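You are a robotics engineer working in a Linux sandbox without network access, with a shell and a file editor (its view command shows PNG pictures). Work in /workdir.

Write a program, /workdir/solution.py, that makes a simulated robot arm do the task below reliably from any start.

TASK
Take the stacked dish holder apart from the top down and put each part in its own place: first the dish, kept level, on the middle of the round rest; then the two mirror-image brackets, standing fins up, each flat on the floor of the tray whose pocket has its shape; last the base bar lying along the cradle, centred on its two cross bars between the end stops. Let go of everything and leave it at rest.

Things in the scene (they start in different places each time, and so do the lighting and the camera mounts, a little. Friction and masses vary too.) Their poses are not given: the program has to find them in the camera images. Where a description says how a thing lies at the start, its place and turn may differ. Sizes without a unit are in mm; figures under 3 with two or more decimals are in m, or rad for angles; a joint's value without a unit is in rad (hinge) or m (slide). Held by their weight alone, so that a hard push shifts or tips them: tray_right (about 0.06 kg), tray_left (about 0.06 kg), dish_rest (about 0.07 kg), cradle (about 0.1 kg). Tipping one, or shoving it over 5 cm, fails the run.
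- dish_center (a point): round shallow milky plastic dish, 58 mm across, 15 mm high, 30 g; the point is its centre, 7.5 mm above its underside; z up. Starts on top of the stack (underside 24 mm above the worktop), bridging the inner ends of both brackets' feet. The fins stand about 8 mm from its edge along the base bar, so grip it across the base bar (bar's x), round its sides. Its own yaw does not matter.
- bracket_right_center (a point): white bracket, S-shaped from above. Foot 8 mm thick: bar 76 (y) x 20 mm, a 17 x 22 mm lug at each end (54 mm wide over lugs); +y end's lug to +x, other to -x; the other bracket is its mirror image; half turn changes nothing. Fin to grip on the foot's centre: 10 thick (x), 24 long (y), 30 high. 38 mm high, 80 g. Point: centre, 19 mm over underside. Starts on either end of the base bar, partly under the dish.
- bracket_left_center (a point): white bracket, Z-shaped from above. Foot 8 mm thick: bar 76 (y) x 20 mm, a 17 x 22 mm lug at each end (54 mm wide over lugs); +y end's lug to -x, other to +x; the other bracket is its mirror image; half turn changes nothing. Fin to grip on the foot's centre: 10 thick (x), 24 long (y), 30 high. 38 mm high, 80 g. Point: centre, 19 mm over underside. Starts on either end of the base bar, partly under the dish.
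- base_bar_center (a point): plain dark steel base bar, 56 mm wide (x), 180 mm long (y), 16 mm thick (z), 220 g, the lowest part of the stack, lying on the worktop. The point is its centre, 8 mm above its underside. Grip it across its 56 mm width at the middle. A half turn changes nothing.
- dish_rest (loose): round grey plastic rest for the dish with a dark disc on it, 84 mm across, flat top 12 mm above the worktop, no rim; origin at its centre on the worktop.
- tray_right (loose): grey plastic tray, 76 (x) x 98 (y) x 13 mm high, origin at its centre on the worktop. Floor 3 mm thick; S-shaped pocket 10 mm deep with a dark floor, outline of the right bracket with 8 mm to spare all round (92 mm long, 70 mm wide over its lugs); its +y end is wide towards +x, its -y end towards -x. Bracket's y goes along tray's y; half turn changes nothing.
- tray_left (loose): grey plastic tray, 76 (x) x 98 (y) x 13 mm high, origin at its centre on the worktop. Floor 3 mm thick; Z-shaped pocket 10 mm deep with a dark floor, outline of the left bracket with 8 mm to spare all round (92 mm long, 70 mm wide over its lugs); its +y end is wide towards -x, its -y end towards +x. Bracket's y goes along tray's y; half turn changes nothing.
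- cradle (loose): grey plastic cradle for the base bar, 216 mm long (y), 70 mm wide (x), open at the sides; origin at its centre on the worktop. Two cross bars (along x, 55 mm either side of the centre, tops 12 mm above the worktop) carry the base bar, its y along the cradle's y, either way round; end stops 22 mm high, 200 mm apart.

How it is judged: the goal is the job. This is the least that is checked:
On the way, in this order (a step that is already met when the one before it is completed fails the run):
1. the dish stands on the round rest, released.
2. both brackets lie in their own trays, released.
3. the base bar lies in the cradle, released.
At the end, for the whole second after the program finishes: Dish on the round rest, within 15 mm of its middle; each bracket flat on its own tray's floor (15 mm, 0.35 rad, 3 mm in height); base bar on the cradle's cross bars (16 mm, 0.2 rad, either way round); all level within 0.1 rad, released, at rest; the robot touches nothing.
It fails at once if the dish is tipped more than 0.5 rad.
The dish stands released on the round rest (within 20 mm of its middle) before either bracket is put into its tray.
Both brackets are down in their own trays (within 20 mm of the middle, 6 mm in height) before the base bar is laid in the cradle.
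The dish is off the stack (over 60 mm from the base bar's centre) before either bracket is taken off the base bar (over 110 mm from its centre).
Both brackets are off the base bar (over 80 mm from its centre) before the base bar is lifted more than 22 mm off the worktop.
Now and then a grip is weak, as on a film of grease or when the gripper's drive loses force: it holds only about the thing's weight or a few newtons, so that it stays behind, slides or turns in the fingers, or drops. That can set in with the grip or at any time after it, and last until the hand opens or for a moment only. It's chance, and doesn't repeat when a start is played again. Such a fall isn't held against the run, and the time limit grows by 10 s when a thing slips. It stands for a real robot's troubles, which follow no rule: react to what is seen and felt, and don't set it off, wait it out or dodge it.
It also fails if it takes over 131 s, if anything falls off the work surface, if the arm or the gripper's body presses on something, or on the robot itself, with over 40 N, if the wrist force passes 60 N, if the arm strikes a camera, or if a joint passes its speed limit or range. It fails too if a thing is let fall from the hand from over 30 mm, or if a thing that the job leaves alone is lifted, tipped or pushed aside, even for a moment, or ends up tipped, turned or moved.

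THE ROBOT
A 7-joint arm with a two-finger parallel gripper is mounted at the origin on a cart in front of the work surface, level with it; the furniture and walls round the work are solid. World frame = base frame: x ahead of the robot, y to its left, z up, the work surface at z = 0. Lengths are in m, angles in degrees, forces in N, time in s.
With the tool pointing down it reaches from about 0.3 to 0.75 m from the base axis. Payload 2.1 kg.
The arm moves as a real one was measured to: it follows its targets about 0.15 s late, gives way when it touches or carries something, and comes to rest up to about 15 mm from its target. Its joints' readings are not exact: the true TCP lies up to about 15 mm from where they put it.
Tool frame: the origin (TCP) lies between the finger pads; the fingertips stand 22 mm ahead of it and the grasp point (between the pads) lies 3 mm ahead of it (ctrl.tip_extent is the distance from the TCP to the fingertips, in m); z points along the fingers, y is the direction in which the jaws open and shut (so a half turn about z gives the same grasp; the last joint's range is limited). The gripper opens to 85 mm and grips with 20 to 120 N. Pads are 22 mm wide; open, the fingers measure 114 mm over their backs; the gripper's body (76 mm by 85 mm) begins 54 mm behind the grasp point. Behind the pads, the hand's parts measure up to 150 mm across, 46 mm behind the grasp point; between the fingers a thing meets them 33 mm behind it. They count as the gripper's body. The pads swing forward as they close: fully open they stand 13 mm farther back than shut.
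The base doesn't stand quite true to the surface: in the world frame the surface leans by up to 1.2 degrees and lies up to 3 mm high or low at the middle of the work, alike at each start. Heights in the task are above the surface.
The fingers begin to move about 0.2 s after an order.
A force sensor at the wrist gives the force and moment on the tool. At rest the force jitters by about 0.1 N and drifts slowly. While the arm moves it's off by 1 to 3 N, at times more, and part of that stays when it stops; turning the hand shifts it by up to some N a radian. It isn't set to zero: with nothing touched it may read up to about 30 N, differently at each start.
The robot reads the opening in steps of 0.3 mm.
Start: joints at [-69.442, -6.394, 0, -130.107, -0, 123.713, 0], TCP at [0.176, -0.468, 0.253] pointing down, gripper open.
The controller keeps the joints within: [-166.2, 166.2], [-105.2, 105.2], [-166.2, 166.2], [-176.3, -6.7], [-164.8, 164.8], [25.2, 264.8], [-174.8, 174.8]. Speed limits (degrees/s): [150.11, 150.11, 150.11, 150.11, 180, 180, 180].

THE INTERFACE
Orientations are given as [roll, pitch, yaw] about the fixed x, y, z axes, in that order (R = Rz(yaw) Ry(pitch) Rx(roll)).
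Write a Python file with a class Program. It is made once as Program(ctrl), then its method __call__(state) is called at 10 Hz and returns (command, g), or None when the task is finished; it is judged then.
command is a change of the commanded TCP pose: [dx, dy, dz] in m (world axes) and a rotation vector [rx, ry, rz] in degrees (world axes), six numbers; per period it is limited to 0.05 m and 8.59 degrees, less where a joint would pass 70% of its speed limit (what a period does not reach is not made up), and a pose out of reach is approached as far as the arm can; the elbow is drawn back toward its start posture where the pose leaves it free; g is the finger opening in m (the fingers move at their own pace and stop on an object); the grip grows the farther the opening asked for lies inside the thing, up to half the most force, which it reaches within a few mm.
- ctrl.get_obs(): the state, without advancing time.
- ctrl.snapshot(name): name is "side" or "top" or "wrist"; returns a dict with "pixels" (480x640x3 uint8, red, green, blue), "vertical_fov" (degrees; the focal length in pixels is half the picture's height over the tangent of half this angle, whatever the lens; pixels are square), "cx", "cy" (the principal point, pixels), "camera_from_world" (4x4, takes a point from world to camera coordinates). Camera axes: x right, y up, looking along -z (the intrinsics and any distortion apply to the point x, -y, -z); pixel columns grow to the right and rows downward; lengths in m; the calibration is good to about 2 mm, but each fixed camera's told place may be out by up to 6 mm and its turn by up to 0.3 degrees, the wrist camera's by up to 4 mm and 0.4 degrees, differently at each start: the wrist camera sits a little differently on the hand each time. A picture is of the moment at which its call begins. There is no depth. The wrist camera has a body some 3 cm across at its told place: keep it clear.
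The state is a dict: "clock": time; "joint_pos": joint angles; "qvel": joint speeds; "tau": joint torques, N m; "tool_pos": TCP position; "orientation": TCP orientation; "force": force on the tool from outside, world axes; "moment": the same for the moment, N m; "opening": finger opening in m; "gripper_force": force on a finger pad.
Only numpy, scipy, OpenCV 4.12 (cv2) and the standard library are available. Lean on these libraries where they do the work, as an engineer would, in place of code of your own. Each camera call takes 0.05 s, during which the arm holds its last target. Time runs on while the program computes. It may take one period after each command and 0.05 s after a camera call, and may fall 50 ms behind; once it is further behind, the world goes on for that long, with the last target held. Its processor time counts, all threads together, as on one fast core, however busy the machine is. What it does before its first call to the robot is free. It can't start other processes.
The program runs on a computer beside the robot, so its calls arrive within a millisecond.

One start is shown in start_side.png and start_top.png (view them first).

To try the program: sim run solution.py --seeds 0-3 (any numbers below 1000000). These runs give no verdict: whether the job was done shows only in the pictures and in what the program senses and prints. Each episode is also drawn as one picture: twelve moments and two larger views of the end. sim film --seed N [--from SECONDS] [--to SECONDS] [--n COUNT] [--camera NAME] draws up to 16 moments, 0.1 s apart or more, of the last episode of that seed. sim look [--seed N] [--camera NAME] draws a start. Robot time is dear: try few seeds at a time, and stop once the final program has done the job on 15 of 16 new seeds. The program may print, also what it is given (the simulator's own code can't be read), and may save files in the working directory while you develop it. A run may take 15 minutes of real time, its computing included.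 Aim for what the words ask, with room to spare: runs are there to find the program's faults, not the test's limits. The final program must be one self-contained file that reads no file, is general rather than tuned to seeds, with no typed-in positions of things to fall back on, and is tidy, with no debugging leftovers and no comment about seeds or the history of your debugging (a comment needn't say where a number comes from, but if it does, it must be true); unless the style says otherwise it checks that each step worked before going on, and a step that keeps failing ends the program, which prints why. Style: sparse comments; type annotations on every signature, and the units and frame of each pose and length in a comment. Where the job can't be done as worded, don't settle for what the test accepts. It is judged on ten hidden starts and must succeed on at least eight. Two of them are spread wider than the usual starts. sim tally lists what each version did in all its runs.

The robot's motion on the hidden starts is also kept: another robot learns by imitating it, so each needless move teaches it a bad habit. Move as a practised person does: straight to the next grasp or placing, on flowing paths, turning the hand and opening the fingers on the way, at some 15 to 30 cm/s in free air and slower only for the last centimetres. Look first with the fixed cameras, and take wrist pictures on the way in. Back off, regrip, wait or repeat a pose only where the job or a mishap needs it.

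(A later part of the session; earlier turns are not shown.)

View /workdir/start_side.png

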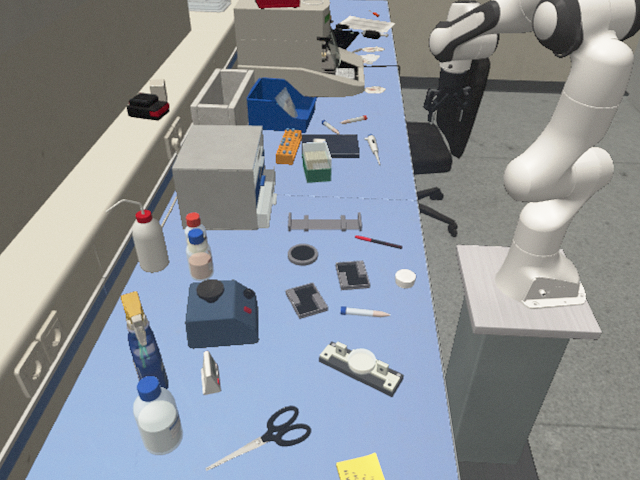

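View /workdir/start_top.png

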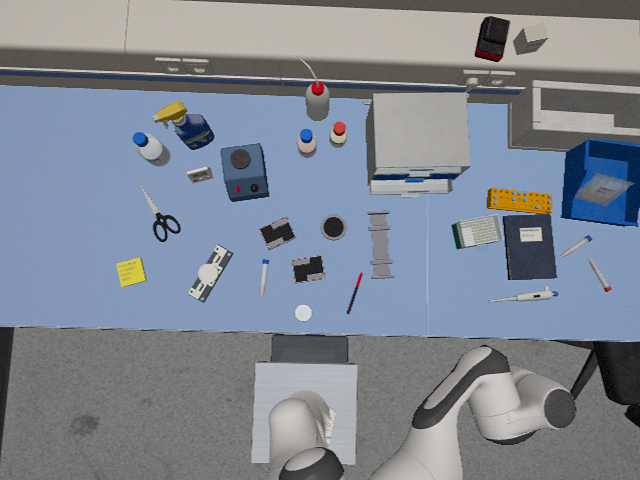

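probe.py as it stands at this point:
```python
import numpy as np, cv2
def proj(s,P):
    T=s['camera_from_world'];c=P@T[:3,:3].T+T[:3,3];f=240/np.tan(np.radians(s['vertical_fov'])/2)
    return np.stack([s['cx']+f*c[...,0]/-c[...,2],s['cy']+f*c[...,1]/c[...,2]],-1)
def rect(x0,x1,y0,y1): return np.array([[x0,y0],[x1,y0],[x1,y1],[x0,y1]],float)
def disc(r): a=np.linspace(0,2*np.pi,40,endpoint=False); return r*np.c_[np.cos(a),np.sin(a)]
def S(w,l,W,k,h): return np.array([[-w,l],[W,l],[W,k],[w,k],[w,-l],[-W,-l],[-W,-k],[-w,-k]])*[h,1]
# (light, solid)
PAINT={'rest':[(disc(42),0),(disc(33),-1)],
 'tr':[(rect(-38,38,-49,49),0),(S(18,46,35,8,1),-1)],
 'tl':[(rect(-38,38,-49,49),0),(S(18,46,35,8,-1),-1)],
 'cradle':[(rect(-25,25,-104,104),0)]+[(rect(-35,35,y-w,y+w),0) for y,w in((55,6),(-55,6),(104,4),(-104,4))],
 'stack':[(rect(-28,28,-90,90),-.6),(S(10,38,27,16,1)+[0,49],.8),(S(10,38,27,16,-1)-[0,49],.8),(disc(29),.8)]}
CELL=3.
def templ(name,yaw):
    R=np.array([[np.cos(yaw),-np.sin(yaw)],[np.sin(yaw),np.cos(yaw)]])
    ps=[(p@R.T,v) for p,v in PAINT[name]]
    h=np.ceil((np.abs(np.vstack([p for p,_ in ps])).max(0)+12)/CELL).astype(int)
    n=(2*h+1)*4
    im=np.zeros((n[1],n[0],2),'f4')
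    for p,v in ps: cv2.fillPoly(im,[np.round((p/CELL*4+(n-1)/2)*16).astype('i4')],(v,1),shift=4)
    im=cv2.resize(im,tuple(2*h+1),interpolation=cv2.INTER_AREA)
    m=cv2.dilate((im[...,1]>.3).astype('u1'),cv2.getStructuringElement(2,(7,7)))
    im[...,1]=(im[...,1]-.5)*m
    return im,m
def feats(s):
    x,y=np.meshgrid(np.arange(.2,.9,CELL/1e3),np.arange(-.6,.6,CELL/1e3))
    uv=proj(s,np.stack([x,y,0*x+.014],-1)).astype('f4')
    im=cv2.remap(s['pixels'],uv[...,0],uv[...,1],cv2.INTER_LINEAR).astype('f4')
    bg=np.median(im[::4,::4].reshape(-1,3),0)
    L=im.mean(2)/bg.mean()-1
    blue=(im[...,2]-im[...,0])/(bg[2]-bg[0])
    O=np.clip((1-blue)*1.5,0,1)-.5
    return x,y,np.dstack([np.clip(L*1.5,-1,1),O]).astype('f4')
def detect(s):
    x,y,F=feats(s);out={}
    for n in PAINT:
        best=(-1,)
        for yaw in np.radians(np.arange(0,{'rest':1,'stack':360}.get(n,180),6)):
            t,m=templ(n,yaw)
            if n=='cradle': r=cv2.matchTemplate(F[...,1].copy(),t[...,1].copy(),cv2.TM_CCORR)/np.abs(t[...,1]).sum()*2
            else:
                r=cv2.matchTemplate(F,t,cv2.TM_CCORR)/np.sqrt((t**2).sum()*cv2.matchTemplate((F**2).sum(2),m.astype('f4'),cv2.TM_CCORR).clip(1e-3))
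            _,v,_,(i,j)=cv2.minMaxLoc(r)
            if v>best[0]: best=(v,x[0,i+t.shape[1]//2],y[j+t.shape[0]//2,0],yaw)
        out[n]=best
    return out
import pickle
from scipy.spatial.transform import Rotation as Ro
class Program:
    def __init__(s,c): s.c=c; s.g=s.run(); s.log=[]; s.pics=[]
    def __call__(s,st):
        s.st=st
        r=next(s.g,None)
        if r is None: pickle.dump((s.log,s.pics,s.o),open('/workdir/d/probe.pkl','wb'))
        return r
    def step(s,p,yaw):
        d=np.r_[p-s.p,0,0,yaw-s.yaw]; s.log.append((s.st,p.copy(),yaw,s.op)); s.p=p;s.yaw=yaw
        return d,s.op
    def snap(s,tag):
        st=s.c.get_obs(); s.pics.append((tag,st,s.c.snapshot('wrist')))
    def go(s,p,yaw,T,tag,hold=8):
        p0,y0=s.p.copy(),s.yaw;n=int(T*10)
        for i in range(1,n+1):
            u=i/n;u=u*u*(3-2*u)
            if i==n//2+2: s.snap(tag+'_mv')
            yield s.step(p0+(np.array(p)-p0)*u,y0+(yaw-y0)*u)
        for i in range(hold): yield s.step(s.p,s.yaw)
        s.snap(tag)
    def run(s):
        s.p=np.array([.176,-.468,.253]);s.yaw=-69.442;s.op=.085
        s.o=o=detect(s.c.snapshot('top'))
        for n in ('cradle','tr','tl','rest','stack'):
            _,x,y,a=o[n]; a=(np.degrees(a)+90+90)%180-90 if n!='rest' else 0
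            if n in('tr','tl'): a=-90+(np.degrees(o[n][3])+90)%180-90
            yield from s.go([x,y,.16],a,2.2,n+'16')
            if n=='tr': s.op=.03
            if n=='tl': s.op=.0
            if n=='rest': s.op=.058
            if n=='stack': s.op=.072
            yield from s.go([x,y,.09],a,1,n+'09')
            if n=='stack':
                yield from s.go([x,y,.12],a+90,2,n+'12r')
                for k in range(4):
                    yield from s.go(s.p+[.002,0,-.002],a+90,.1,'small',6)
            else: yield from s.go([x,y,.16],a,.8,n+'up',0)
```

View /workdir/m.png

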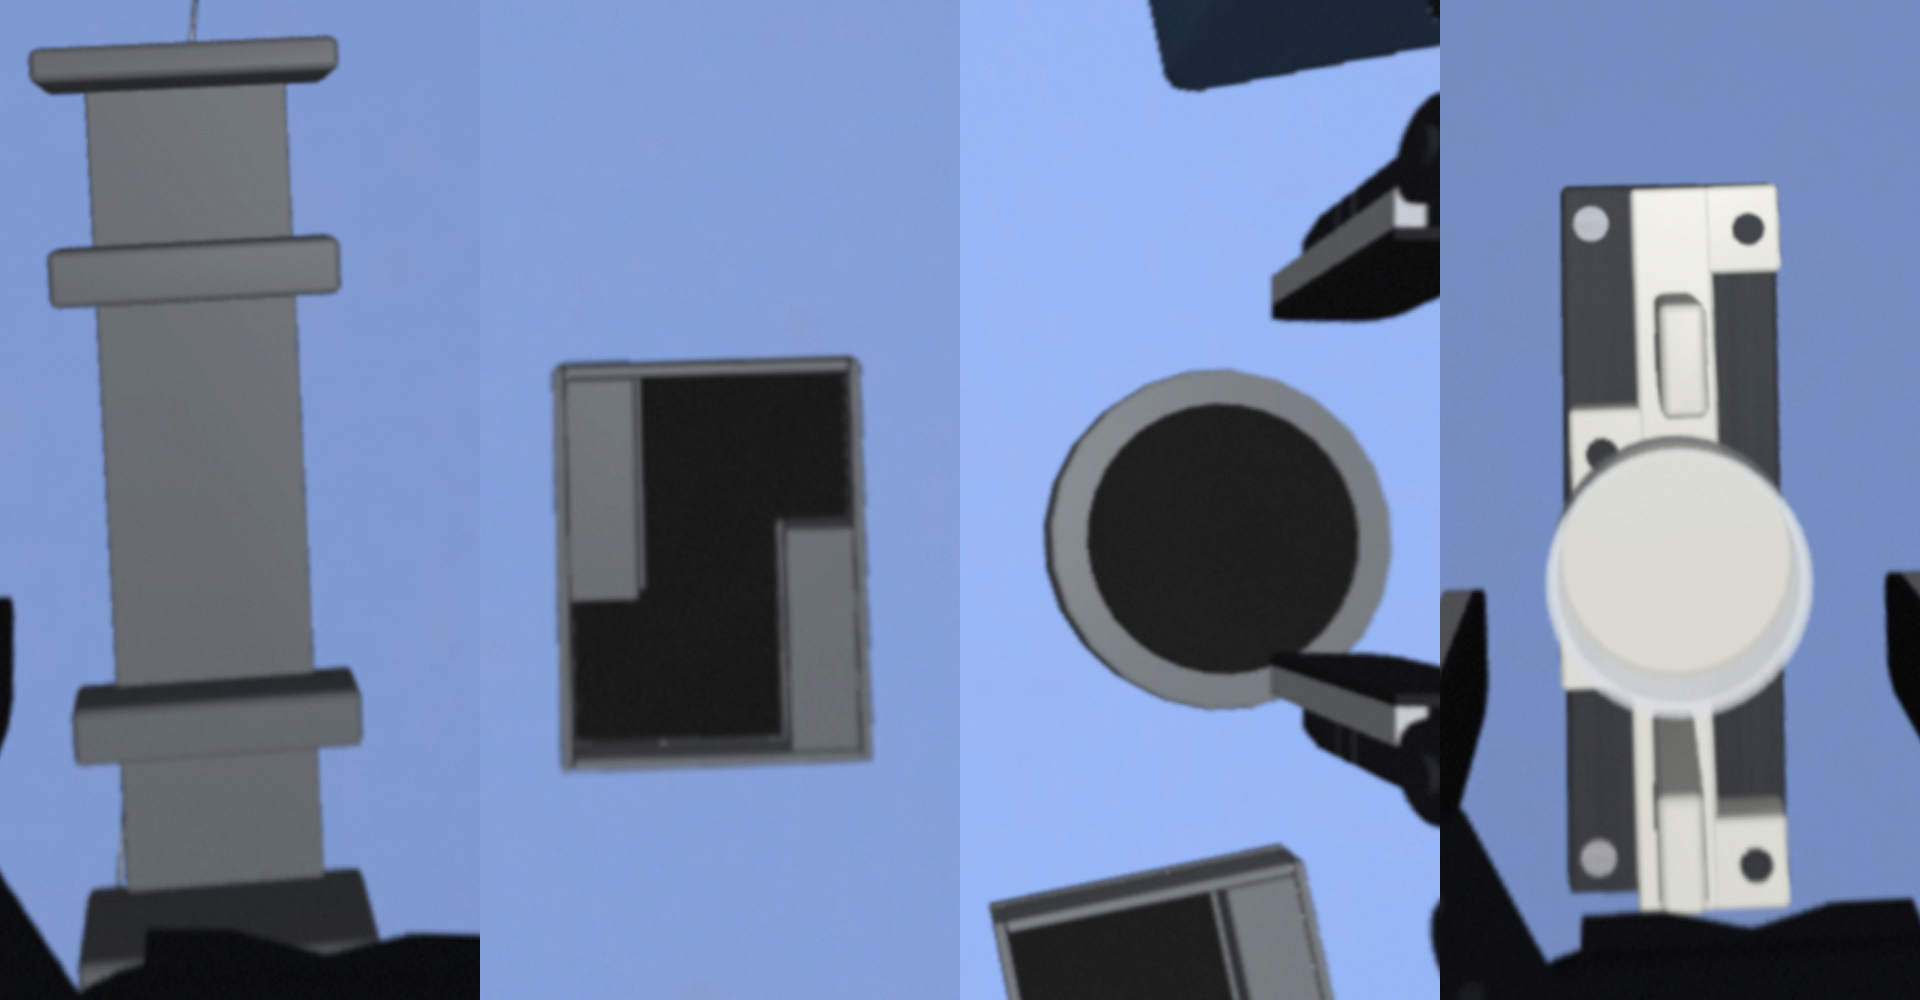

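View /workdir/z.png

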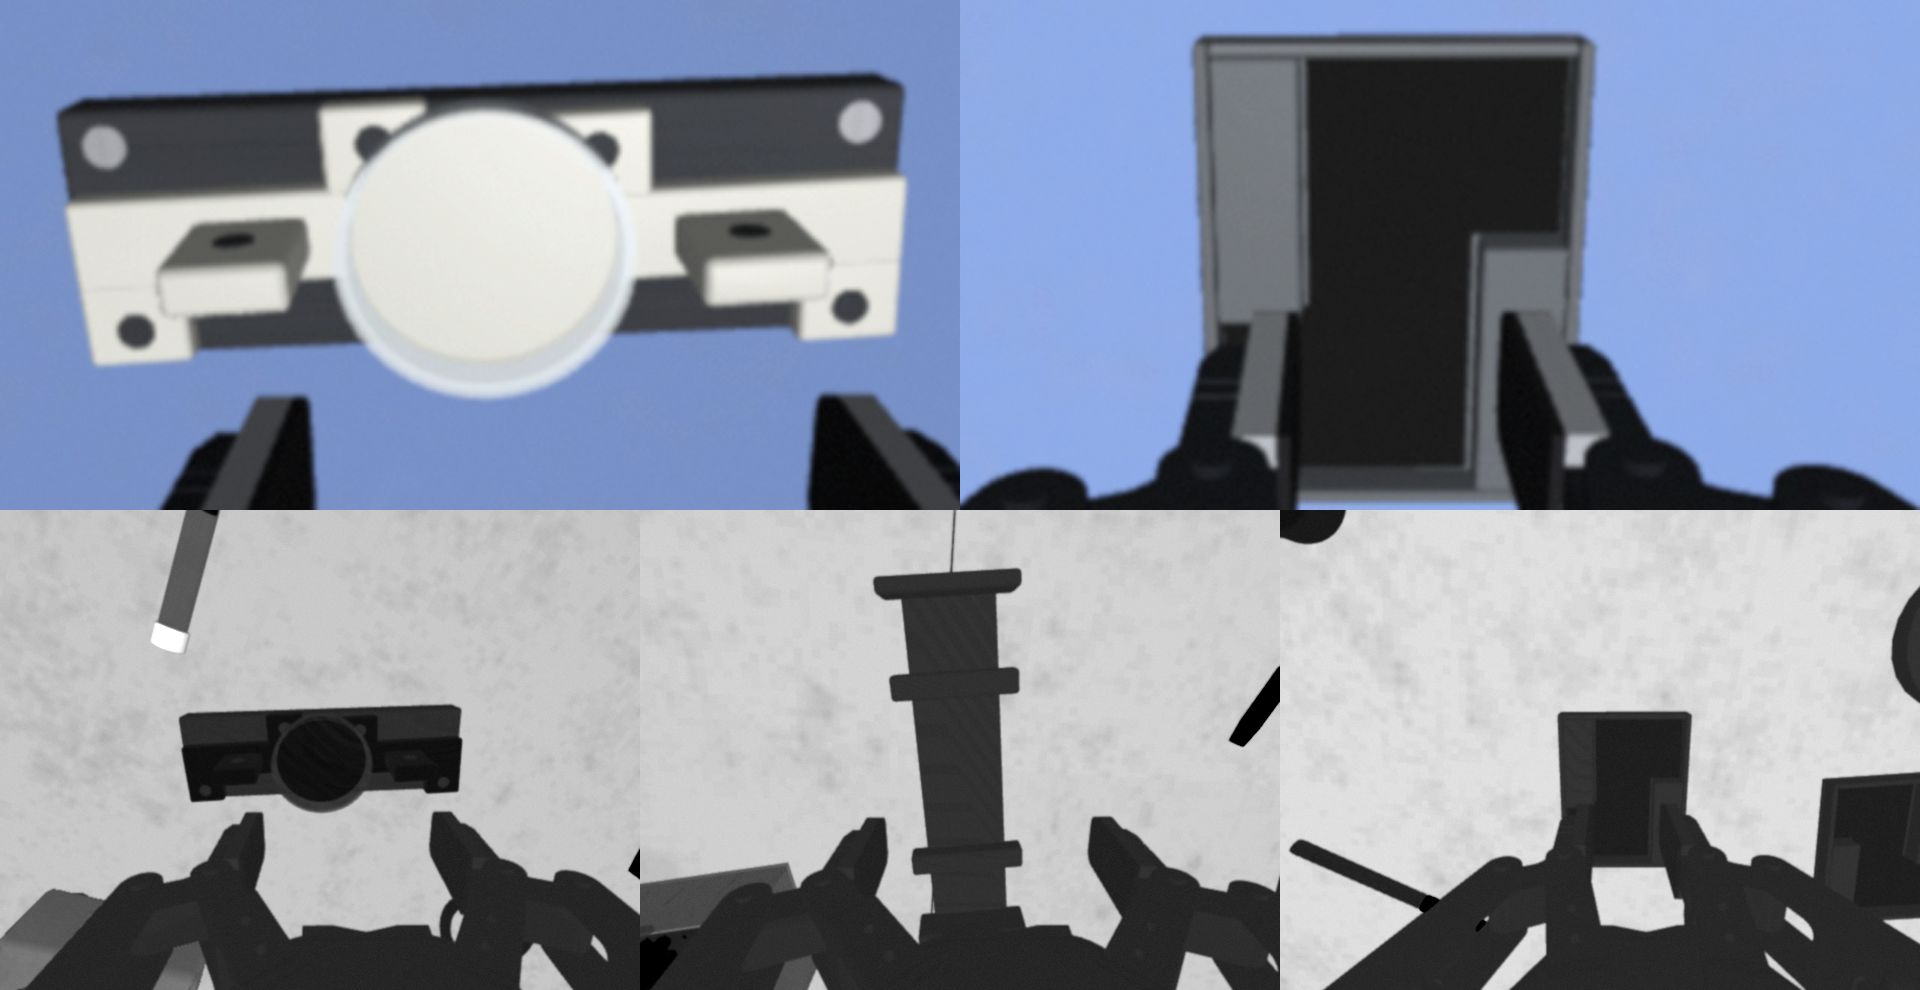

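```bash
cd /workdir; cat > p1.py <<'E'
"""Take the stacked dish holder apart and put each part in its own place.

Lengths are in m and angles in rad unless marked otherwise. A pose is a 4x4 matrix, in the world
frame as the joint readings give it unless marked otherwise. A thing's own frame has its origin in
the middle of its underside.
"""
from __future__ import annotations

from dataclasses import dataclass, field
from typing import Any, Callable, Generator, Iterable, NamedTuple

import cv2
import numpy as np
from scipy.spatial.transform import Rotation

Array = np.ndarray
Command = tuple[Array, float]
MM = 1e-3
DEG = np.pi / 180


class Failure(Exception):
    """The job cannot be carried on."""


# ---------------------------------------------------------------- geometry

def make_pose(position: Iterable[float] = (0, 0, 0), rotvec: Iterable[float] = (0, 0, 0)) -> Array:
    pose = np.eye(4)
    pose[:3, :3] = Rotation.from_rotvec(rotvec).as_matrix()
    pose[:3, 3] = position
    return pose


def transform(pose: Array, points: Array) -> Array:
    return points @ pose[:3, :3].T + pose[:3, 3]


def yaw_of(pose: Array) -> float:
    return float(np.arctan2(pose[1, 0], pose[0, 0]))


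def tilt_of(pose: Array) -> float:
    return float(np.arccos(np.clip(abs(pose[2, 2]), 0, 1)))


def wrap(angle: float, period: float = 2 * np.pi) -> float:
    return (angle + period / 2) % period - period / 2


def rectangle(x0: float, x1: float, y0: float, y1: float) -> Array:
    """Anticlockwise outline in m from limits in mm."""
    return np.array([[x0, y0], [x1, y0], [x1, y1], [x0, y1]]) * MM


def circle(radius: float, x: float = 0, y: float = 0) -> Array:
    """Anticlockwise outline in m from sizes in mm."""
    angles = np.linspace(0, 2 * np.pi, int(1.5 * radius) + 4, endpoint=False)
    return (radius * np.c_[np.cos(angles), np.sin(angles)] + [x, y]) * MM


def s_outline(bar_x: float, end_y: float, lug_x: float, lug_y: float, hand: int) -> Array:
    """Anticlockwise S (hand 1) or Z (hand -1) outline in m from half sizes in mm."""
    half = np.array([[bar_x, lug_y], [lug_x, lug_y], [lug_x, end_y], [-bar_x, end_y]])
    return (np.vstack([half, -half]) * [hand, 1])[::hand] * MM


def prism(outline: Array, z0: float, z1: float) -> Array:
    """Corners in m of an outline drawn up from z0 to z1 mm."""
    return np.vstack([np.c_[outline, np.full(len(outline), z * MM)] for z in (z0, z1)])


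# ---------------------------------------------------------------- shapes

SILHOUETTE, LIGHT, DARK = range(3)  # edge kinds: against the worktop, lighter inside, darker inside


def edge_samples(outline: Array, z0: float, z1: float, kind: int) -> Array:
    """Rows of x, y, bottom z, top z (m, thing's frame), outward normal x, y, and kind."""
    rows = []
    for a, b in zip(outline, np.roll(outline, -1, 0)):
        length = np.linalg.norm(b - a)
        count = max(1, int(length / (3.5 * MM)))
        normal = np.array([b[1] - a[1], a[0] - b[0]]) / length
        rows += [[*(a + (b - a) * (i + 0.5) / count), z0 * MM, z1 * MM, *normal, kind] for i in range(count)]
    return np.array(rows)


class Shape(NamedTuple):
    solids: list[Array]  # convex pieces, corners in the thing's frame
    edges: Array
    paint: list[tuple[Array, float]]  # plan view: outlines and their lightness against the worktop
    period: float  # turn about z that changes nothing; 0 for a round thing


def plain_shape(blocks: list[tuple[Array, float, float]], paint: list[tuple[Array, float]], period: float,
                marks: Iterable[Array] = ()) -> Shape:
    edges = [edge_samples(*block, SILHOUETTE) for block in blocks]
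    return Shape([prism(*block) for block in blocks], np.vstack([*edges, *marks]), paint, period)


def bracket_shape(hand: int) -> Shape:
    foot = s_outline(10, 38, 27, 16, hand)
    lug = rectangle(10, 27, 16, 38) * [hand, 1]
    solids = [prism(outline, 0, 8) for outline in (rectangle(-10, 10, -38, 38), lug, -lug)]
    holes = [edge_samples(circle(4, 18.5 * hand * end, 27 * end), 8, 8, DARK) for end in (1, -1)]
    return Shape(solids + [prism(rectangle(-5, 5, -12, 12), 8, 38)],
                 np.vstack([edge_samples(foot, 8, 8, LIGHT), *holes]), [(foot, 0.8)], np.pi)


def tray_shape(hand: int) -> Shape:
    body = rectangle(-38, 38, -49, 49)
    return plain_shape([(body, 0, 13)], [(body, 0), (s_outline(18, 46, 35, 8, hand), -1)], np.pi)


def cradle_shape() -> Shape:
    blocks = [(rectangle(-25, 25, -100, 100), 0, 4)]
    blocks += [(rectangle(-35, 35, y - 7, y + 7), 0, 12) for y in (-55, 55)]
    blocks += [(rectangle(-35, 35, y - 4, y + 4), 0, 22) for y in (-104, 104)]
    return plain_shape(blocks, [(block[0], 0) for block in blocks], np.pi)


SHAPES = {
    "dish": Shape([prism(circle(29), 0, 15)], edge_samples(circle(29), 15, 15, LIGHT), [(circle(29), 0.8)], 0),
    "right bracket": bracket_shape(1),
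    "left bracket": bracket_shape(-1),
    "bar": plain_shape([(rectangle(-28, 28, -90, 90), 0, 16)], [(rectangle(-28, 28, -90, 90), -0.6)], np.pi),
    "rest": plain_shape([(circle(42), 0, 12)], [(circle(42), 0), (circle(33), -1)], 0,
                        [edge_samples(circle(33), 12, 12, DARK)]),
    "right tray": tray_shape(1),
    "left tray": tray_shape(-1),
    "cradle": cradle_shape(),
}
# Where the parts lie in the stack, bottom first (m, bar's frame).
STACK = {"bar": (0, 0, 0), "right bracket": (0, 0.049, 0.016), "left bracket": (0, -0.049, 0.016),
         "dish": (0, 0, 0.024)}
STACK_PAINT = [(outline + STACK[name][:2], light) for name in STACK for outline, light in SHAPES[name].paint]


def spread(position: Iterable[float], turn: Iterable[float]) -> Array:
    """Pose covariance from deviations along (mm) and about (degrees) three axes."""
    return np.diag(np.r_[np.multiply(position, MM), np.multiply(turn, DEG)] ** 2)


@dataclass
class Thing:
    name: str
    pose: Array
    cov: Array  # of its position and its turn about its own origin, world axes
    sightings: int = 0
    shape: Shape = field(init=False)

    def __post_init__(self) -> None:
        self.shape = SHAPES[self.name]

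    @property
    def position(self) -> Array:
        return self.pose[:3, 3]


def tip_reach(opening: float) -> float:
    """Fingertips ahead of the TCP: the pads swing back on 57 mm links as they open."""
    return float(np.sqrt(0.057 ** 2 - (opening / 2 - 0.005) ** 2)) - 0.035


def hand_solids(opening: float) -> list[Array]:
    """Convex pieces (m, tool frame) that cover the hand as the wrist camera sees it."""
    gap, tip = opening / 2 / MM, tip_reach(opening) / MM
    pad = prism(rectangle(-10, 14, gap - 2, gap + 10), tip - 38, tip)
    back = prism(rectangle(-9, 9, gap, gap + 17), tip - 45, tip - 14)
    link = np.vstack([prism(rectangle(-17, 17, gap - 2, gap + 21), tip - 52, tip - 38),
                      prism(rectangle(-22, 22, 4, 66), -75, -60)])
    finger = [pad, back, link]
    return finger + [solid * [1, -1, 1] for solid in finger] + [prism(rectangle(-36, 36, -40, 40), -80, -50)]


# ---------------------------------------------------------------- vision

class Picture:
    def __init__(self, shot: dict[str, Any]) -> None:
        self.pixels = shot["pixels"]
        self.view = np.array(shot["camera_from_world"])
        self.eye = np.linalg.inv(self.view)[:3, 3]
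        self.focal = len(self.pixels) / 2 / np.tan(shot["vertical_fov"] * DEG / 2)
        self.centre = np.array([shot["cx"], shot["cy"]])

    def project(self, points: Array) -> Array:
        """Pixels (column, row) of world points."""
        local = transform(self.view, points)
        return self.centre + self.focal * local[..., :2] * [1, -1] / np.maximum(-local[..., 2:], 0.01)


def sample(image: Array, pixels: Array, border: float = 0) -> Array:
    """Bilinear lookup at a 2D array of (column, row) pairs."""
    return cv2.remap(image, pixels.astype(np.float32), None, cv2.INTER_LINEAR, borderValue=border)


class Template(NamedTuple):
    yaw: float
    image: Array  # lightness and solidity
    support: Array


CELL = 3 * MM


def make_templates(paint: list[tuple[Array, float]], period: float) -> list[Template]:
    templates = []
    for yaw in np.arange(0, max(period, DEG), 7.5 * DEG):
        turn = make_pose(rotvec=(0, 0, yaw))[:2, :2]
        outlines = [outline @ turn.T for outline, _ in paint]
        size = 2 * np.ceil(np.abs(np.vstack(outlines)).max(0) / CELL + 4).astype(int) + 1
        fine = np.zeros((4 * size[1], 4 * size[0], 2), np.float32)
        for outline, (_, light) in zip(outlines, paint):
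            corners = outline / CELL * 4 + (4 * size - 1) / 2
            cv2.fillPoly(fine, [np.round(corners * 16).astype(np.int32)], (light, 1), shift=4)
        image = cv2.resize(fine, tuple(size), interpolation=cv2.INTER_AREA)
        margin = cv2.getStructuringElement(cv2.MORPH_ELLIPSE, (7, 7))
        support = cv2.dilate((image[..., 1] > 0.3).astype(np.float32), margin)
        image[..., 1] = (image[..., 1] - 0.5) * support
        templates.append(Template(yaw, image, support))
    return templates


class PlanView:
    """A picture redrawn on the level plane at `height`, between two world (x, y) corners."""

    def __init__(self, picture: Picture, low: Array, high: Array, height: float) -> None:
        self.low = low
        x, y = np.meshgrid(np.arange(low[0], high[0], CELL), np.arange(low[1], high[1], CELL))
        pixels = picture.project(np.dstack([x, y, np.full_like(x, height)]))
        colour = sample(picture.pixels, pixels).astype(np.float32)
        blue = colour[..., 2] - colour[..., 0]
        worktop = np.median(colour[blue >= 0.6 * np.percentile(blue, 80)], axis=0)
        light = np.clip(1.5 * (colour.mean(2) / worktop.mean() - 1), -1, 1)
        solid = np.clip(1.5 * (1 - blue / (worktop[2] - worktop[0])), 0, 1) - 0.5
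        self.features = np.dstack([light, solid]).astype(np.float32)

    def match(self, templates: list[Template], count: int = 1, lightness: bool = True) -> list[tuple[float, Array]]:
        """The best distinct matches: their score and pose on the plane z = 0."""
        features = self.features * np.float32([lightness, 1])
        energy = (features ** 2).sum(2)
        found = []
        for yaw, image, support in templates:
            norm = np.maximum(cv2.matchTemplate(energy, support, cv2.TM_CCORR), 0.2 * support.sum())
            scores = cv2.matchTemplate(features, image, cv2.TM_CCORR) / np.sqrt(norm * (image ** 2).sum())
            for _ in range(count):
                _, score, _, corner = cv2.minMaxLoc(scores)
                xy = self.low + (corner + np.array(support.shape[::-1]) // 2) * CELL
                found.append((score, make_pose((*xy, 0), (0, 0, yaw))))
                cv2.circle(scores, corner, 8, -1, -1)
        best: list[tuple[float, Array]] = []
        for score, pose in sorted(found, key=lambda match: -match[0]):
            if all(np.linalg.norm((pose - other)[:2, 3]) > 0.015
                   or abs(wrap(yaw_of(pose) - yaw_of(other), np.pi)) > 20 * DEG for _, other in best):
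                best.append((score, pose))
                if len(best) == count:
                    break
        return best


class Fit(NamedTuple):
    move: Array  # world transform that takes the things to where they are seen
    cov: Array
    quality: float  # share of the edges in view that were found
    seen: float  # share of all edges that were found


class WristView(Picture):
    """A wrist picture in which poses are refined by fitting model edges."""

    HAND = 255
    MIN_SLOPE = 0.04

    def __init__(self, shot: dict[str, Any], tool: Array, opening: float) -> None:
        super().__init__(shot)
        self.tool = tool
        self.hand = np.zeros(self.pixels.shape[:2], np.uint8)
        for solid in hand_solids(opening):
            self.fill(self.hand, transform(tool, solid), self.HAND)
        cv2.rectangle(self.hand, (0, 0), (self.hand.shape[1] - 1, self.hand.shape[0] - 1), self.HAND, 6)
        red, _, blue = (plane.astype(np.float32) for plane in cv2.split(self.pixels))
        blue -= red
        tint = max(np.percentile(blue[:300:8, ::8], 70), 15)
        shade = max(np.median(red[:300:8, ::8]), 20)
        self.layers = cv2.GaussianBlur(cv2.merge([blue / np.float32(tint), red / np.float32(shade)]), (0, 0), 0.8)

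    def fill(self, image: Array, corners: Array, value: int) -> None:
        cv2.fillConvexPoly(image, cv2.convexHull(np.round(self.project(corners)).astype(np.int32)), value)

    def cover(self, placed: list[tuple[Shape, Array]]) -> Array:
        """Per pixel, the height (mm, plus 50) of the uppermost known solid; 0 on the bare worktop."""
        solids = [transform(pose, solid) for shape, pose in placed for solid in shape.solids]
        image = np.zeros_like(self.hand)
        for solid in sorted(solids, key=lambda corners: corners[:, 2].max()):
            self.fill(image, solid, int(np.clip(solid[:, 2].max() / MM + 50, 1, self.HAND)))
        return np.maximum(image, self.hand)

    def edges(self, placed: list[tuple[Shape, Array]], others: list[Thing]) -> tuple[Array, Array, Array]:
        """World points and tangents of the edges in view, and the layer weights of their outward slope."""
        cover = self.cover(placed + [(other.shape, other.pose) for other in others])
        points, tangents, kinds, tops = [], [], [], []
        for shape, pose in placed:
            rows = shape.edges
            eye = transform(np.linalg.inv(pose), self.eye)
            facing = ((eye[:2] - rows[:, :2]) * rows[:, 4:6]).sum(1) > 0
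            points.append(transform(pose, np.c_[rows[:, :2], np.where(facing, rows[:, 2], rows[:, 3])]))
            tangents.append(np.c_[-rows[:, 5], rows[:, 4]] @ pose[:3, :2].T)
            kinds.append(rows[:, 6].astype(int))
            tops.append(np.full(len(rows), transform(pose, shape.solids[0])[:, 2].max() / MM + 54))
        points, tangents, kinds, tops = map(np.concatenate, (points, tangents, kinds, tops))
        pixels, normals = self.normals(points, tangents)
        inside, outside = sample(cover, np.stack([pixels - 3 * normals, pixels + 3 * normals]), self.HAND)
        clear = np.where(kinds == SILHOUETTE, (outside == 0) & (inside <= tops + 25),
                         np.maximum(inside, outside) <= tops + 4)
        return points[clear], tangents[clear], np.float32([[1, 0], [0, -1], [0, 1]])[kinds[clear]]

    def normals(self, points: Array, tangents: Array) -> tuple[Array, Array]:
        pixels = self.project(points)
        along = self.project(points + MM * tangents) - pixels
        return pixels, along[:, ::-1] * [-1, 1] / (np.linalg.norm(along, axis=1, keepdims=True) + 1e-9)

    def best_shift(self, points: Array, tangents: Array, weights: Array, reach: float) -> Array:
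        """The level world shift, up to `reach`, that lays the edges best on the picture."""
        steps = np.arange(-reach, reach + MM, 2 * MM)
        shifts = np.stack(np.meshgrid(steps, steps, [0]), -1).reshape(-1, 3)
        pixels, normals = self.normals(points, tangents)
        middle = points.mean(0)
        moved = pixels + (self.project(middle + shifts) - self.project(middle))[:, None]
        rise = sample(self.layers, moved + 5 * normals) - sample(self.layers, moved - 5 * normals)
        scores = np.clip((rise * weights).sum(2), -0.1, 0.5) * (sample(self.hand, moved, self.HAND) == 0)
        grid = cv2.GaussianBlur(scores.sum(1).reshape(len(steps), -1), (0, 0), 1)
        return shifts[grid.argmax()]

    def fit(self, things: list[Thing], others: list[Thing]) -> Fit:
        """Fit `things` as one rigid body, with the first one's covariance as the prior."""
        prior = np.linalg.inv(things[0].cov)
        origin = things[0].position
        total = sum(len(thing.shape.edges) for thing in things)
        reach = min(3 * np.sqrt(things[0].cov[[0, 1], [0, 1]].max()), 0.03)
        change = np.zeros(6)

        def move() -> Array:
            return make_pose(origin + change[:3], change[3:]) @ make_pose(-origin)

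        for radius in [0] * bool(reach > 0.007) + [10, 7, 4, 3, 3]:
            if radius in (0, 10, 4):
                points, tangents, weights = self.edges([(t.shape, move() @ t.pose) for t in things], others)
                if len(points) < max(12, 0.15 * total):
                    return Fit(np.eye(4), things[0].cov, 0.0, 0.0)
                back = np.linalg.inv(move())
                points, tangents = transform(back, points), tangents @ back[:3, :3].T
            if radius == 0:
                change[:3] = self.best_shift(points, tangents, weights, reach)
                continue
            moved = transform(move(), points)
            pixels, normals = self.normals(moved, tangents @ move()[:3, :3].T)
            misses, found = self.search(pixels, normals, weights, radius)
            slope = np.stack([((self.project(moved + step) - pixels) * normals).sum(1)
                              for step in np.eye(3) * 1e-5], 1) / 1e-5
            jacobian = np.c_[slope, np.cross(moved - origin - change[:3], slope)]
            step = np.zeros(6)
            for scale in (radius, radius / 2, radius / 4):
                trust = found / (1 + ((misses - jacobian @ step) / scale) ** 2) ** 2 / 1.5 ** 2
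                information = (jacobian.T * trust) @ jacobian + prior
                step = np.linalg.solve(information, (jacobian.T * trust) @ misses - prior @ change)
            change += step
        hits = found & (np.abs(misses - jacobian @ step) < 1.2)
        return Fit(move(), np.linalg.inv(information), float(hits.mean()), float(hits.sum() / total))

    def search(self, pixels: Array, normals: Array, weights: Array, radius: int) -> tuple[Array, Array]:
        """Distance (pixels) along each normal to the steepest edge, and whether there is one."""
        offsets = np.arange(-radius - 2, radius + 2.1, 0.5)
        rays = pixels[:, None] + offsets[:, None] * normals[:, None]
        profile = (sample(self.layers, rays) * weights[:, None]).sum(2)
        slope = (profile[:, 4:] - profile[:, :-4]) / 2 * (sample(self.hand, rays, self.HAND)[:, 2:-2] == 0)
        offsets = offsets[2:-2]
        peak = (slope * (1 - 0.4 * (offsets / offsets[-1]) ** 2))[:, 1:-1].argmax(1) + 1
        before, top, after = (slope[np.arange(len(peak)), peak + i] for i in (-1, 0, 1))
        between = np.clip((after - before) / np.maximum(2 * (2 * top - before - after), 1e-6), -1, 1)
        return offsets[peak] + 0.5 * between, top > self.MIN_SLOPE
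E
cat > t1.py <<'E'
from p1 import *
import pickle,time
np.set_printoptions(precision=1,suppress=True,linewidth=200)
def toolpose(st):
    T=make_pose(st['tool_pos']);T[:3,:3]=Rotation.from_euler('xyz',st['orientation'],degrees=True).as_matrix();return T
def draw(v,things,others):
    im=v.pixels[...,::-1].copy()
    cv2.drawContours(im,cv2.findContours(v.hand,cv2.RETR_LIST,1)[0],-1,(0,255,255),1)
    p,t,w=v.edges([(t.shape,t.pose) for t in things],others)
    for q in v.project(p): cv2.circle(im,tuple(np.round(q*4).astype(int)),4,(0,0,255),-1,shift=2)
    return im
if __name__=='__main__':
  log,pics,o=pickle.load(open('d/probe.pkl','rb'))
  nm={'cradle':'cradle','tr':'right tray','tl':'left tray','rest':'rest'};ims={}
  for k in o:
    P0=make_pose((o[k][1],o[k][2],0),(0,0,o[k][3]));print(k,P0[:3,3]*1e3,np.degrees(o[k][3]))
    for tag,st,s in pics:
        C=spread((9,9,7),(1.2,1.2,4))
        th=[Thing(n,P0@make_pose(p),C) for n,p in STACK.items()] if k=='stack' else [Thing(nm[k],P0,C)]
        t=time.time();v=WristView(s,toolpose(st),st['opening']);f=v.fit(th,[]);t=time.time()-t
        if f.quality==0: continue
        for a in th:a.pose=f.move@a.pose
        print(f'  {tag:12s}',th[0].position*1e3,th[0].pose[:2,2]/DEG,round(yaw_of(th[0].pose)/DEG,1),f'q{f.quality:.2f} s{f.seen:.2f}',np.sqrt(np.diag(f.cov))[:3]*1e3,f'{t*1e3:.0f}ms')
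        if k=='stack':
            for a in th:
                a.cov=spread((3,3,3),(1.2,1.2,3));g=v.fit([a],[b for b in th if b is not a])
                print('         ',a.name,((g.move@a.pose)[:3,3]-a.position)@th[0].pose[:3,:3]*1e3,f'{g.quality:.2f} {g.seen:.2f}')
        if tag.startswith(k): ims[tag]=draw(v,th,[])
  cv2.imwrite('m.png',np.vstack([np.hstack([ims[k] for k in r]) for r in (('cradle09','tr09','tl09'),('rest09','stack09','stack12r'))]))
E
python3 t1.py
```

View /workdir/m.png

```text
rest [689.  24.   0.] 0.0
  tr16         [689.7  14.1  -2.2] [-0.4  0.1] 0.0 q1.00 s0.67 [0.9 0.3 1.4] 9ms
  tr09_mv      [689.8  15.6  -1.5] [-0.4  0. ] -0.0 q1.00 s0.47 [1.5 0.4 2.5] 7ms
  trup_mv      [690.   16.7  -1.3] [-0.4  0. ] -0.0 q0.95 s0.43 [1.3 0.4 2.3] 6ms
  trup         [689.9  15.   -2.4] [-0.3  0.2] 0.0 q0.97 s0.73 [1.  0.3 1.3] 9ms
  tl16_mv      [688.6  11.6  -3.1] [0.2 0.5] 0.0 q0.97 s0.97 [0.6 0.3 1.1] 9ms
  tl16         [687.    8.1  -2.3] [0.2 0.6] -0.0 q1.00 s1.00 [0.2 0.2 0.9] 10ms
  tl09_mv      [687.1   9.3  -1.4] [0.4 0.2] -0.0 q0.92 s0.86 [0.2 0.2 0.8] 8ms
  tl09         [687.1  10.9  -0.6] [0.3 0.2] 0.0 q0.93 s0.66 [0.2 0.2 0.8] 7ms
  tlup_mv      [687.    9.9  -0.6] [0.3 0.2] -0.0 q0.94 s0.70 [0.2 0.2 0.9] 9ms
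  tlup         [686.9   8.5  -1.6] [0.3 0.2] -0.0 q0.95 s0.88 [0.2 0.2 0.9] 11ms
  rest16_mv    [690.9   8.9  -0.4] [0.1 0.4] -0.0 q1.00 s1.00 [0.3 0.2 0.9] 9ms
  rest16       [693.9  11.5   2. ] [-0.2  0.3] 0.0 q1.00 s0.96 [0.3 0.2 1. ] 8ms
  rest09_mv    [693.7  12.6   2.7] [-0.5  0.3] 0.0 q0.97 s0.75 [0.3 0.2 1. ] 11ms
  rest09       [693.3  14.4   2.9] [-0.5  0.3] 0.0 q1.00 s0.58 [0.3 0.2 1.2] 10ms
  restup_mv    [693.3  13.4   3.2] [-0.4  0.4] 0.0 q0.96 s0.88 [0.3 0.2 0.8] 8ms
  restup       [693.6  11.8   2.1] [-0.1  0.3] 0.0 q1.00 s1.00 [0.3 0.2 0.9] 10ms
tr [509. -87.   0.] 6.000000000000001
  cradle16     [502.  -91.1  -7.2] [0.4 0.3] 7.7 q1.00 s0.39 [1.4 2.7 3. ] 6ms
  cradle09_mv  [502.3 -91.9  -4.1] [0. 0.] 6.8 q1.00 s0.24 [2.1 5.2 5.6] 6ms
  cradleup     [502.6 -90.4  -6.5] [0.2 0. ] 6.9 q1.00 s0.32 [1.8 3.  3.3] 6ms
  tr16_mv      [505.5 -98.7  -1.4] [0.5 1.1] 7.7 q1.00 s1.00 [0.3 0.4 0.9] 8ms
  tr16         [ 508.3 -102.1    4.4] [-0.   0.3] 7.6 q1.00 s0.77 [0.2 0.3 1.2] 10ms
  tr09_mv      [ 508.6 -101.     3.9] [-0.   0.1] 7.7 q1.00 s0.60 [0.3 0.3 1.2] 8ms
  tr09         [508.9 -99.4   4.1] [0.  0.2] 7.8 q1.00 s0.53 [0.3 0.3 1. ] 9ms
  trup_mv      [ 508.7 -100.1    4.3] [0.  0.2] 7.7 q1.00 s0.60 [0.3 0.3 1. ] 10ms
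  trup         [ 508.3 -101.4    4.3] [-0.   0.3] 7.6 q1.00 s0.70 [0.2 0.3 1.2] 10ms
  tl16_mv      [ 507.6 -104.4    4.9] [0.  0.9] 7.3 q1.00 s1.00 [0.3 0.3 0.8] 8ms
  tl16         [ 506.8 -107.2    5.5] [-0.6  1.5] 7.2 q1.00 s1.00 [0.6 0.3 1. ] 8ms
  tl09_mv      [ 507.1 -106.4    5.6] [-0.6  1.6] 7.3 q1.00 s1.00 [0.5 0.3 0.8] 8ms
  tl09         [ 507.4 -105.     6.4] [0.4 1.2] 7.2 q1.00 s0.66 [0.6 0.3 0.9] 7ms
  tlup_mv      [ 507.2 -105.7    6.6] [0.3 1.1] 7.1 q1.00 s0.66 [0.6 0.3 1. ] 7ms
  tlup         [ 506.7 -107.     5.6] [-0.6  1.5] 7.2 q1.00 s1.00 [0.6 0.3 0.9] 7ms
  rest16_mv    [ 510.3 -106.6    5.8] [-0.5  1.6] 7.1 q1.00 s1.00 [0.4 0.4 0.9] 8ms
  rest16       [ 513.5 -103.     8.5] [-0.1  0.2] 6.7 q1.00 s0.39 [0.5 1.1 2.2] 5ms
  rest09_mv    [ 513.5 -102.     8.9] [-0.   0.2] 6.8 q1.00 s0.41 [0.5 1.1 2. ] 5ms
  rest09       [508.4 -87.1   0.1] [-0. -0.] 6.6 q0.95 s0.20 [2.8 8.9 6.7] 5ms
  restup       [ 513.2 -102.8    8.5] [-0.1  0.1] 6.7 q1.00 s0.34 [0.8 1.8 3. ] 5ms
  stack16_mv   [ 518.  -103.5    8.3] [ 0.1 -0.1] 7.3 q0.98 s0.56 [0.2 1.5 1.9] 10ms
tl [ 677. -108.    0.] 12.000000000000002
  tr16_mv      [ 679.1 -114.7   -5.5] [0.5 0.5] 11.7 q1.00 s0.34 [3.2 1.9 3.8] 5ms
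  tr16         [ 681.4 -120.5   -0.5] [-0.2  0.6] 12.1 q1.00 s0.63 [1.6 0.5 2.4] 7ms
  tr09_mv      [ 682.1 -119.1   -0.4] [-0.2  0.7] 12.2 q1.00 s0.61 [1.9 0.5 2.5] 7ms
  tr09         [ 680.4 -116.4    2.8] [-0. -0.] 12.1 q1.00 s0.23 [4.3 1.8 6.1] 6ms
  trup_mv      [ 682.3 -118.1    0.1] [-0.3  0.7] 12.2 q1.00 s0.59 [1.9 0.5 2.4] 8ms
  trup         [ 681.6 -119.7   -0.4] [-0.2  0.6] 12.1 q1.00 s0.65 [1.7 0.5 2.4] 8ms
  tl16_mv      [ 679.1 -122.6    1.3] [-0.1  0.3] 11.9 q1.00 s0.61 [0.8 0.4 1.7] 8ms
  tl16         [ 677.3 -125.4    4.1] [-0.   0.2] 11.5 q1.00 s0.67 [0.3 0.3 1.3] 9ms
  tl09_mv      [ 677.6 -124.5    4.1] [-0.   0.2] 11.6 q1.00 s0.64 [0.3 0.3 1.1] 10ms
  tl09         [ 677.8 -122.8    4.1] [-0.1  0.2] 11.7 q1.00 s0.54 [0.3 0.3 0.9] 8ms
  tlup_mv      [ 677.6 -123.7    4.6] [-0.   0.3] 11.6 q1.00 s0.62 [0.2 0.3 1. ] 8ms
  tlup         [ 677.2 -125.1    4.4] [-0.   0.3] 11.4 q1.00 s0.69 [0.2 0.3 1.2] 9ms
  rest16_mv    [ 680.9 -124.8    4.9] [ 0.1 -0.1] 11.4 q1.00 s0.50 [0.4 0.7 2.3] 10ms
  rest16       [ 683.6 -122.     8.9] [-0.2  1.3] 11.4 q1.00 s1.00 [0.3 0.5 1. ] 9ms
  rest09_mv    [ 683.6 -120.9    8.8] [-0.4  1.4] 11.6 q1.00 s1.00 [0.3 0.5 0.8] 9ms
  rest09       [ 683.5 -119.2    9. ] [-0.3  1.5] 11.6 q1.00 s0.88 [0.2 0.5 0.7] 9ms
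  restup_mv    [ 683.4 -120.2    9.1] [-0.1  1.6] 11.5 q1.00 s1.00 [0.3 0.5 0.7] 9ms
  restup       [ 683.4 -121.7    9.1] [-0.2  1.4] 11.5 q1.00 s1.00 [0.3 0.5 0.9] 9ms
cradle [ 458. -366.    0.] 96.00000000000001
  cradle16_mv  [ 453.1 -376.4    2.9] [-0.3  0.2] 98.8 q0.97 s0.20 [1.  0.5 3.2] 8ms
  cradle16     [ 455.  -377.5    7. ] [0.1 0.4] 98.7 q0.93 s0.37 [0.2 0.2 1.2] 10ms
  cradle09_mv  [ 455.3 -376.6    6.8] [0.4 0.6] 98.8 q0.96 s0.36 [0.2 0.2 1.1] 10ms
  cradle09     [ 456.  -375.1    6.9] [0.5 0.8] 98.9 q0.95 s0.32 [0.2 0.2 0.9] 13ms
  cradleup_mv  [ 455.6 -375.7    6.8] [0.5 0.8] 98.8 q0.95 s0.36 [0.2 0.1 0.9] 12ms
  cradleup     [ 455.  -376.9    6.7] [0.3 0.6] 98.7 q0.92 s0.37 [0.3 0.2 1.1] 12ms
  tr16_mv      [ 459.2 -382.9    7.5] [1.1 0.2] 98.6 q0.95 s0.30 [0.5 1.3 1.8] 10ms
stack [497. 267.   0.] 29.999999999999996
  stack16_mv   [498.4 251.1   1.2] [ 0.3 -0.5] 31.1 q0.82 s0.38 [0.4 0.4 1.2] 12ms
          bar [ 0.2 -0.2 -1.1] 0.94 0.49
          right bracket [0. 0. 0.] 0.00 0.00
          left bracket [-0.3  0.3 -1.1] 1.00 0.77
          dish [ 1.4 -1.7  1.6] 1.00 0.64
  stack16      [502.1 254.1   3.7] [0.1 1.5] 30.3 q0.65 s0.36 [0.4 0.4 1.4] 15ms
          bar [ 0.  -0.1 -2. ] 0.91 0.52
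          right bracket [ 0.6  1.5 -2.1] 1.00 0.78
          left bracket [0. 0. 0.] 0.00 0.00
          dish [-0.1  0.6  5.4] 0.89 0.83
  stack09_mv   [501.4 255.3   1.2] [0.6 0.8] 30.4 q0.62 s0.29 [0.4 0.4 1.6] 12ms
          bar [-0.1 -0.1 -0.1] 0.90 0.48
          right bracket [ 0.7  1.6 -0.5] 0.97 0.67
          left bracket [0. 0. 0.] 0.00 0.00
          dish [0.1 0.9 4.6] 0.79 0.57
  stack09      [500.8 256.8   0.4] [0.8 0.5] 30.6 q0.65 s0.27 [0.3 0.3 1.3] 13ms
          bar [-0.1 -0.1  0.1] 0.92 0.44
          right bracket [0.7 1.6 0.2] 0.90 0.62
          left bracket [0. 0. 0.] 0.00 0.00
          dish [-0.1  0.6  2.1] 0.83 0.43
  stack12r_mv  [502.2 259.3  -1.8] [1.2 0.8] 30.9 q0.67 s0.30 [0.2 0.4 1.3] 12ms
          bar [-0.  -0.2 -0. ] 1.00 0.51
          right bracket [0.2 1.2 1.4] 0.92 0.61
          left bracket [0. 0. 0.] 0.00 0.00
          dish [-1.7 -0.9  1. ] 0.56 0.32
  stack12r     [501.4 260.7   5. ] [-1.3 -0.9] 30.9 q0.64 s0.47 [0.2 0.2 0.4] 19ms
          bar [ 0.4 -1.2 -2.6] 0.81 0.58
          right bracket [ 1.5  1.6 -3.7] 0.91 0.59
          left bracket [-0.8 -0.1  0. ] 0.95 0.63
          dish [-0.5 -0.5  2.8] 0.79 0.70
  small        [501.3 260.7   5.1] [-1.4 -1. ] 30.9 q0.65 s0.47 [0.2 0.2 0.4] 20ms
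          bar [ 0.4 -1.2 -2.7] 0.84 0.60
          right bracket [ 1.5  1.6 -3.9] 0.90 0.59
          left bracket [-0.8  0.   0.2] 0.97 0.63
          dish [-0.5 -0.6  2.8] 0.78 0.68
  small        [501.2 260.7   5. ] [-1.4 -1. ] 31.0 q0.64 s0.46 [0.2 0.2 0.4] 18ms
          bar [ 0.5 -1.3 -2.8] 0.85 0.60
          right bracket [ 1.5  1.6 -3.8] 0.88 0.58
          left bracket [-0.7 -0.1  0. ] 0.97 0.64
          dish [-0.5 -0.6  2.7] 0.78 0.68
  small        [501.2 260.7   4.9] [-1.3 -1.1] 31.0 q0.65 s0.48 [0.2 0.2 0.4] 18ms
          bar [ 0.5 -1.2 -2.7] 0.85 0.61
          right bracket [ 1.5  1.7 -4. ] 0.92 0.60
          left bracket [-0.8  0.   0.2] 0.97 0.64
          dish [-0.5 -0.5  2.8] 0.78 0.66
  small        [501.1 260.7   5. ] [-1.3 -1. ] 31.0 q0.67 s0.48 [0.2 0.2 0.4] 18ms
          bar [ 0.5 -1.1 -2.7] 0.80 0.55
          right bracket [ 1.6  1.7 -4. ] 0.92 0.60
          left bracket [-0.8 -0.   0.1] 0.95 0.63
          dish [-0.5 -0.6  2.7] 0.77 0.64
```

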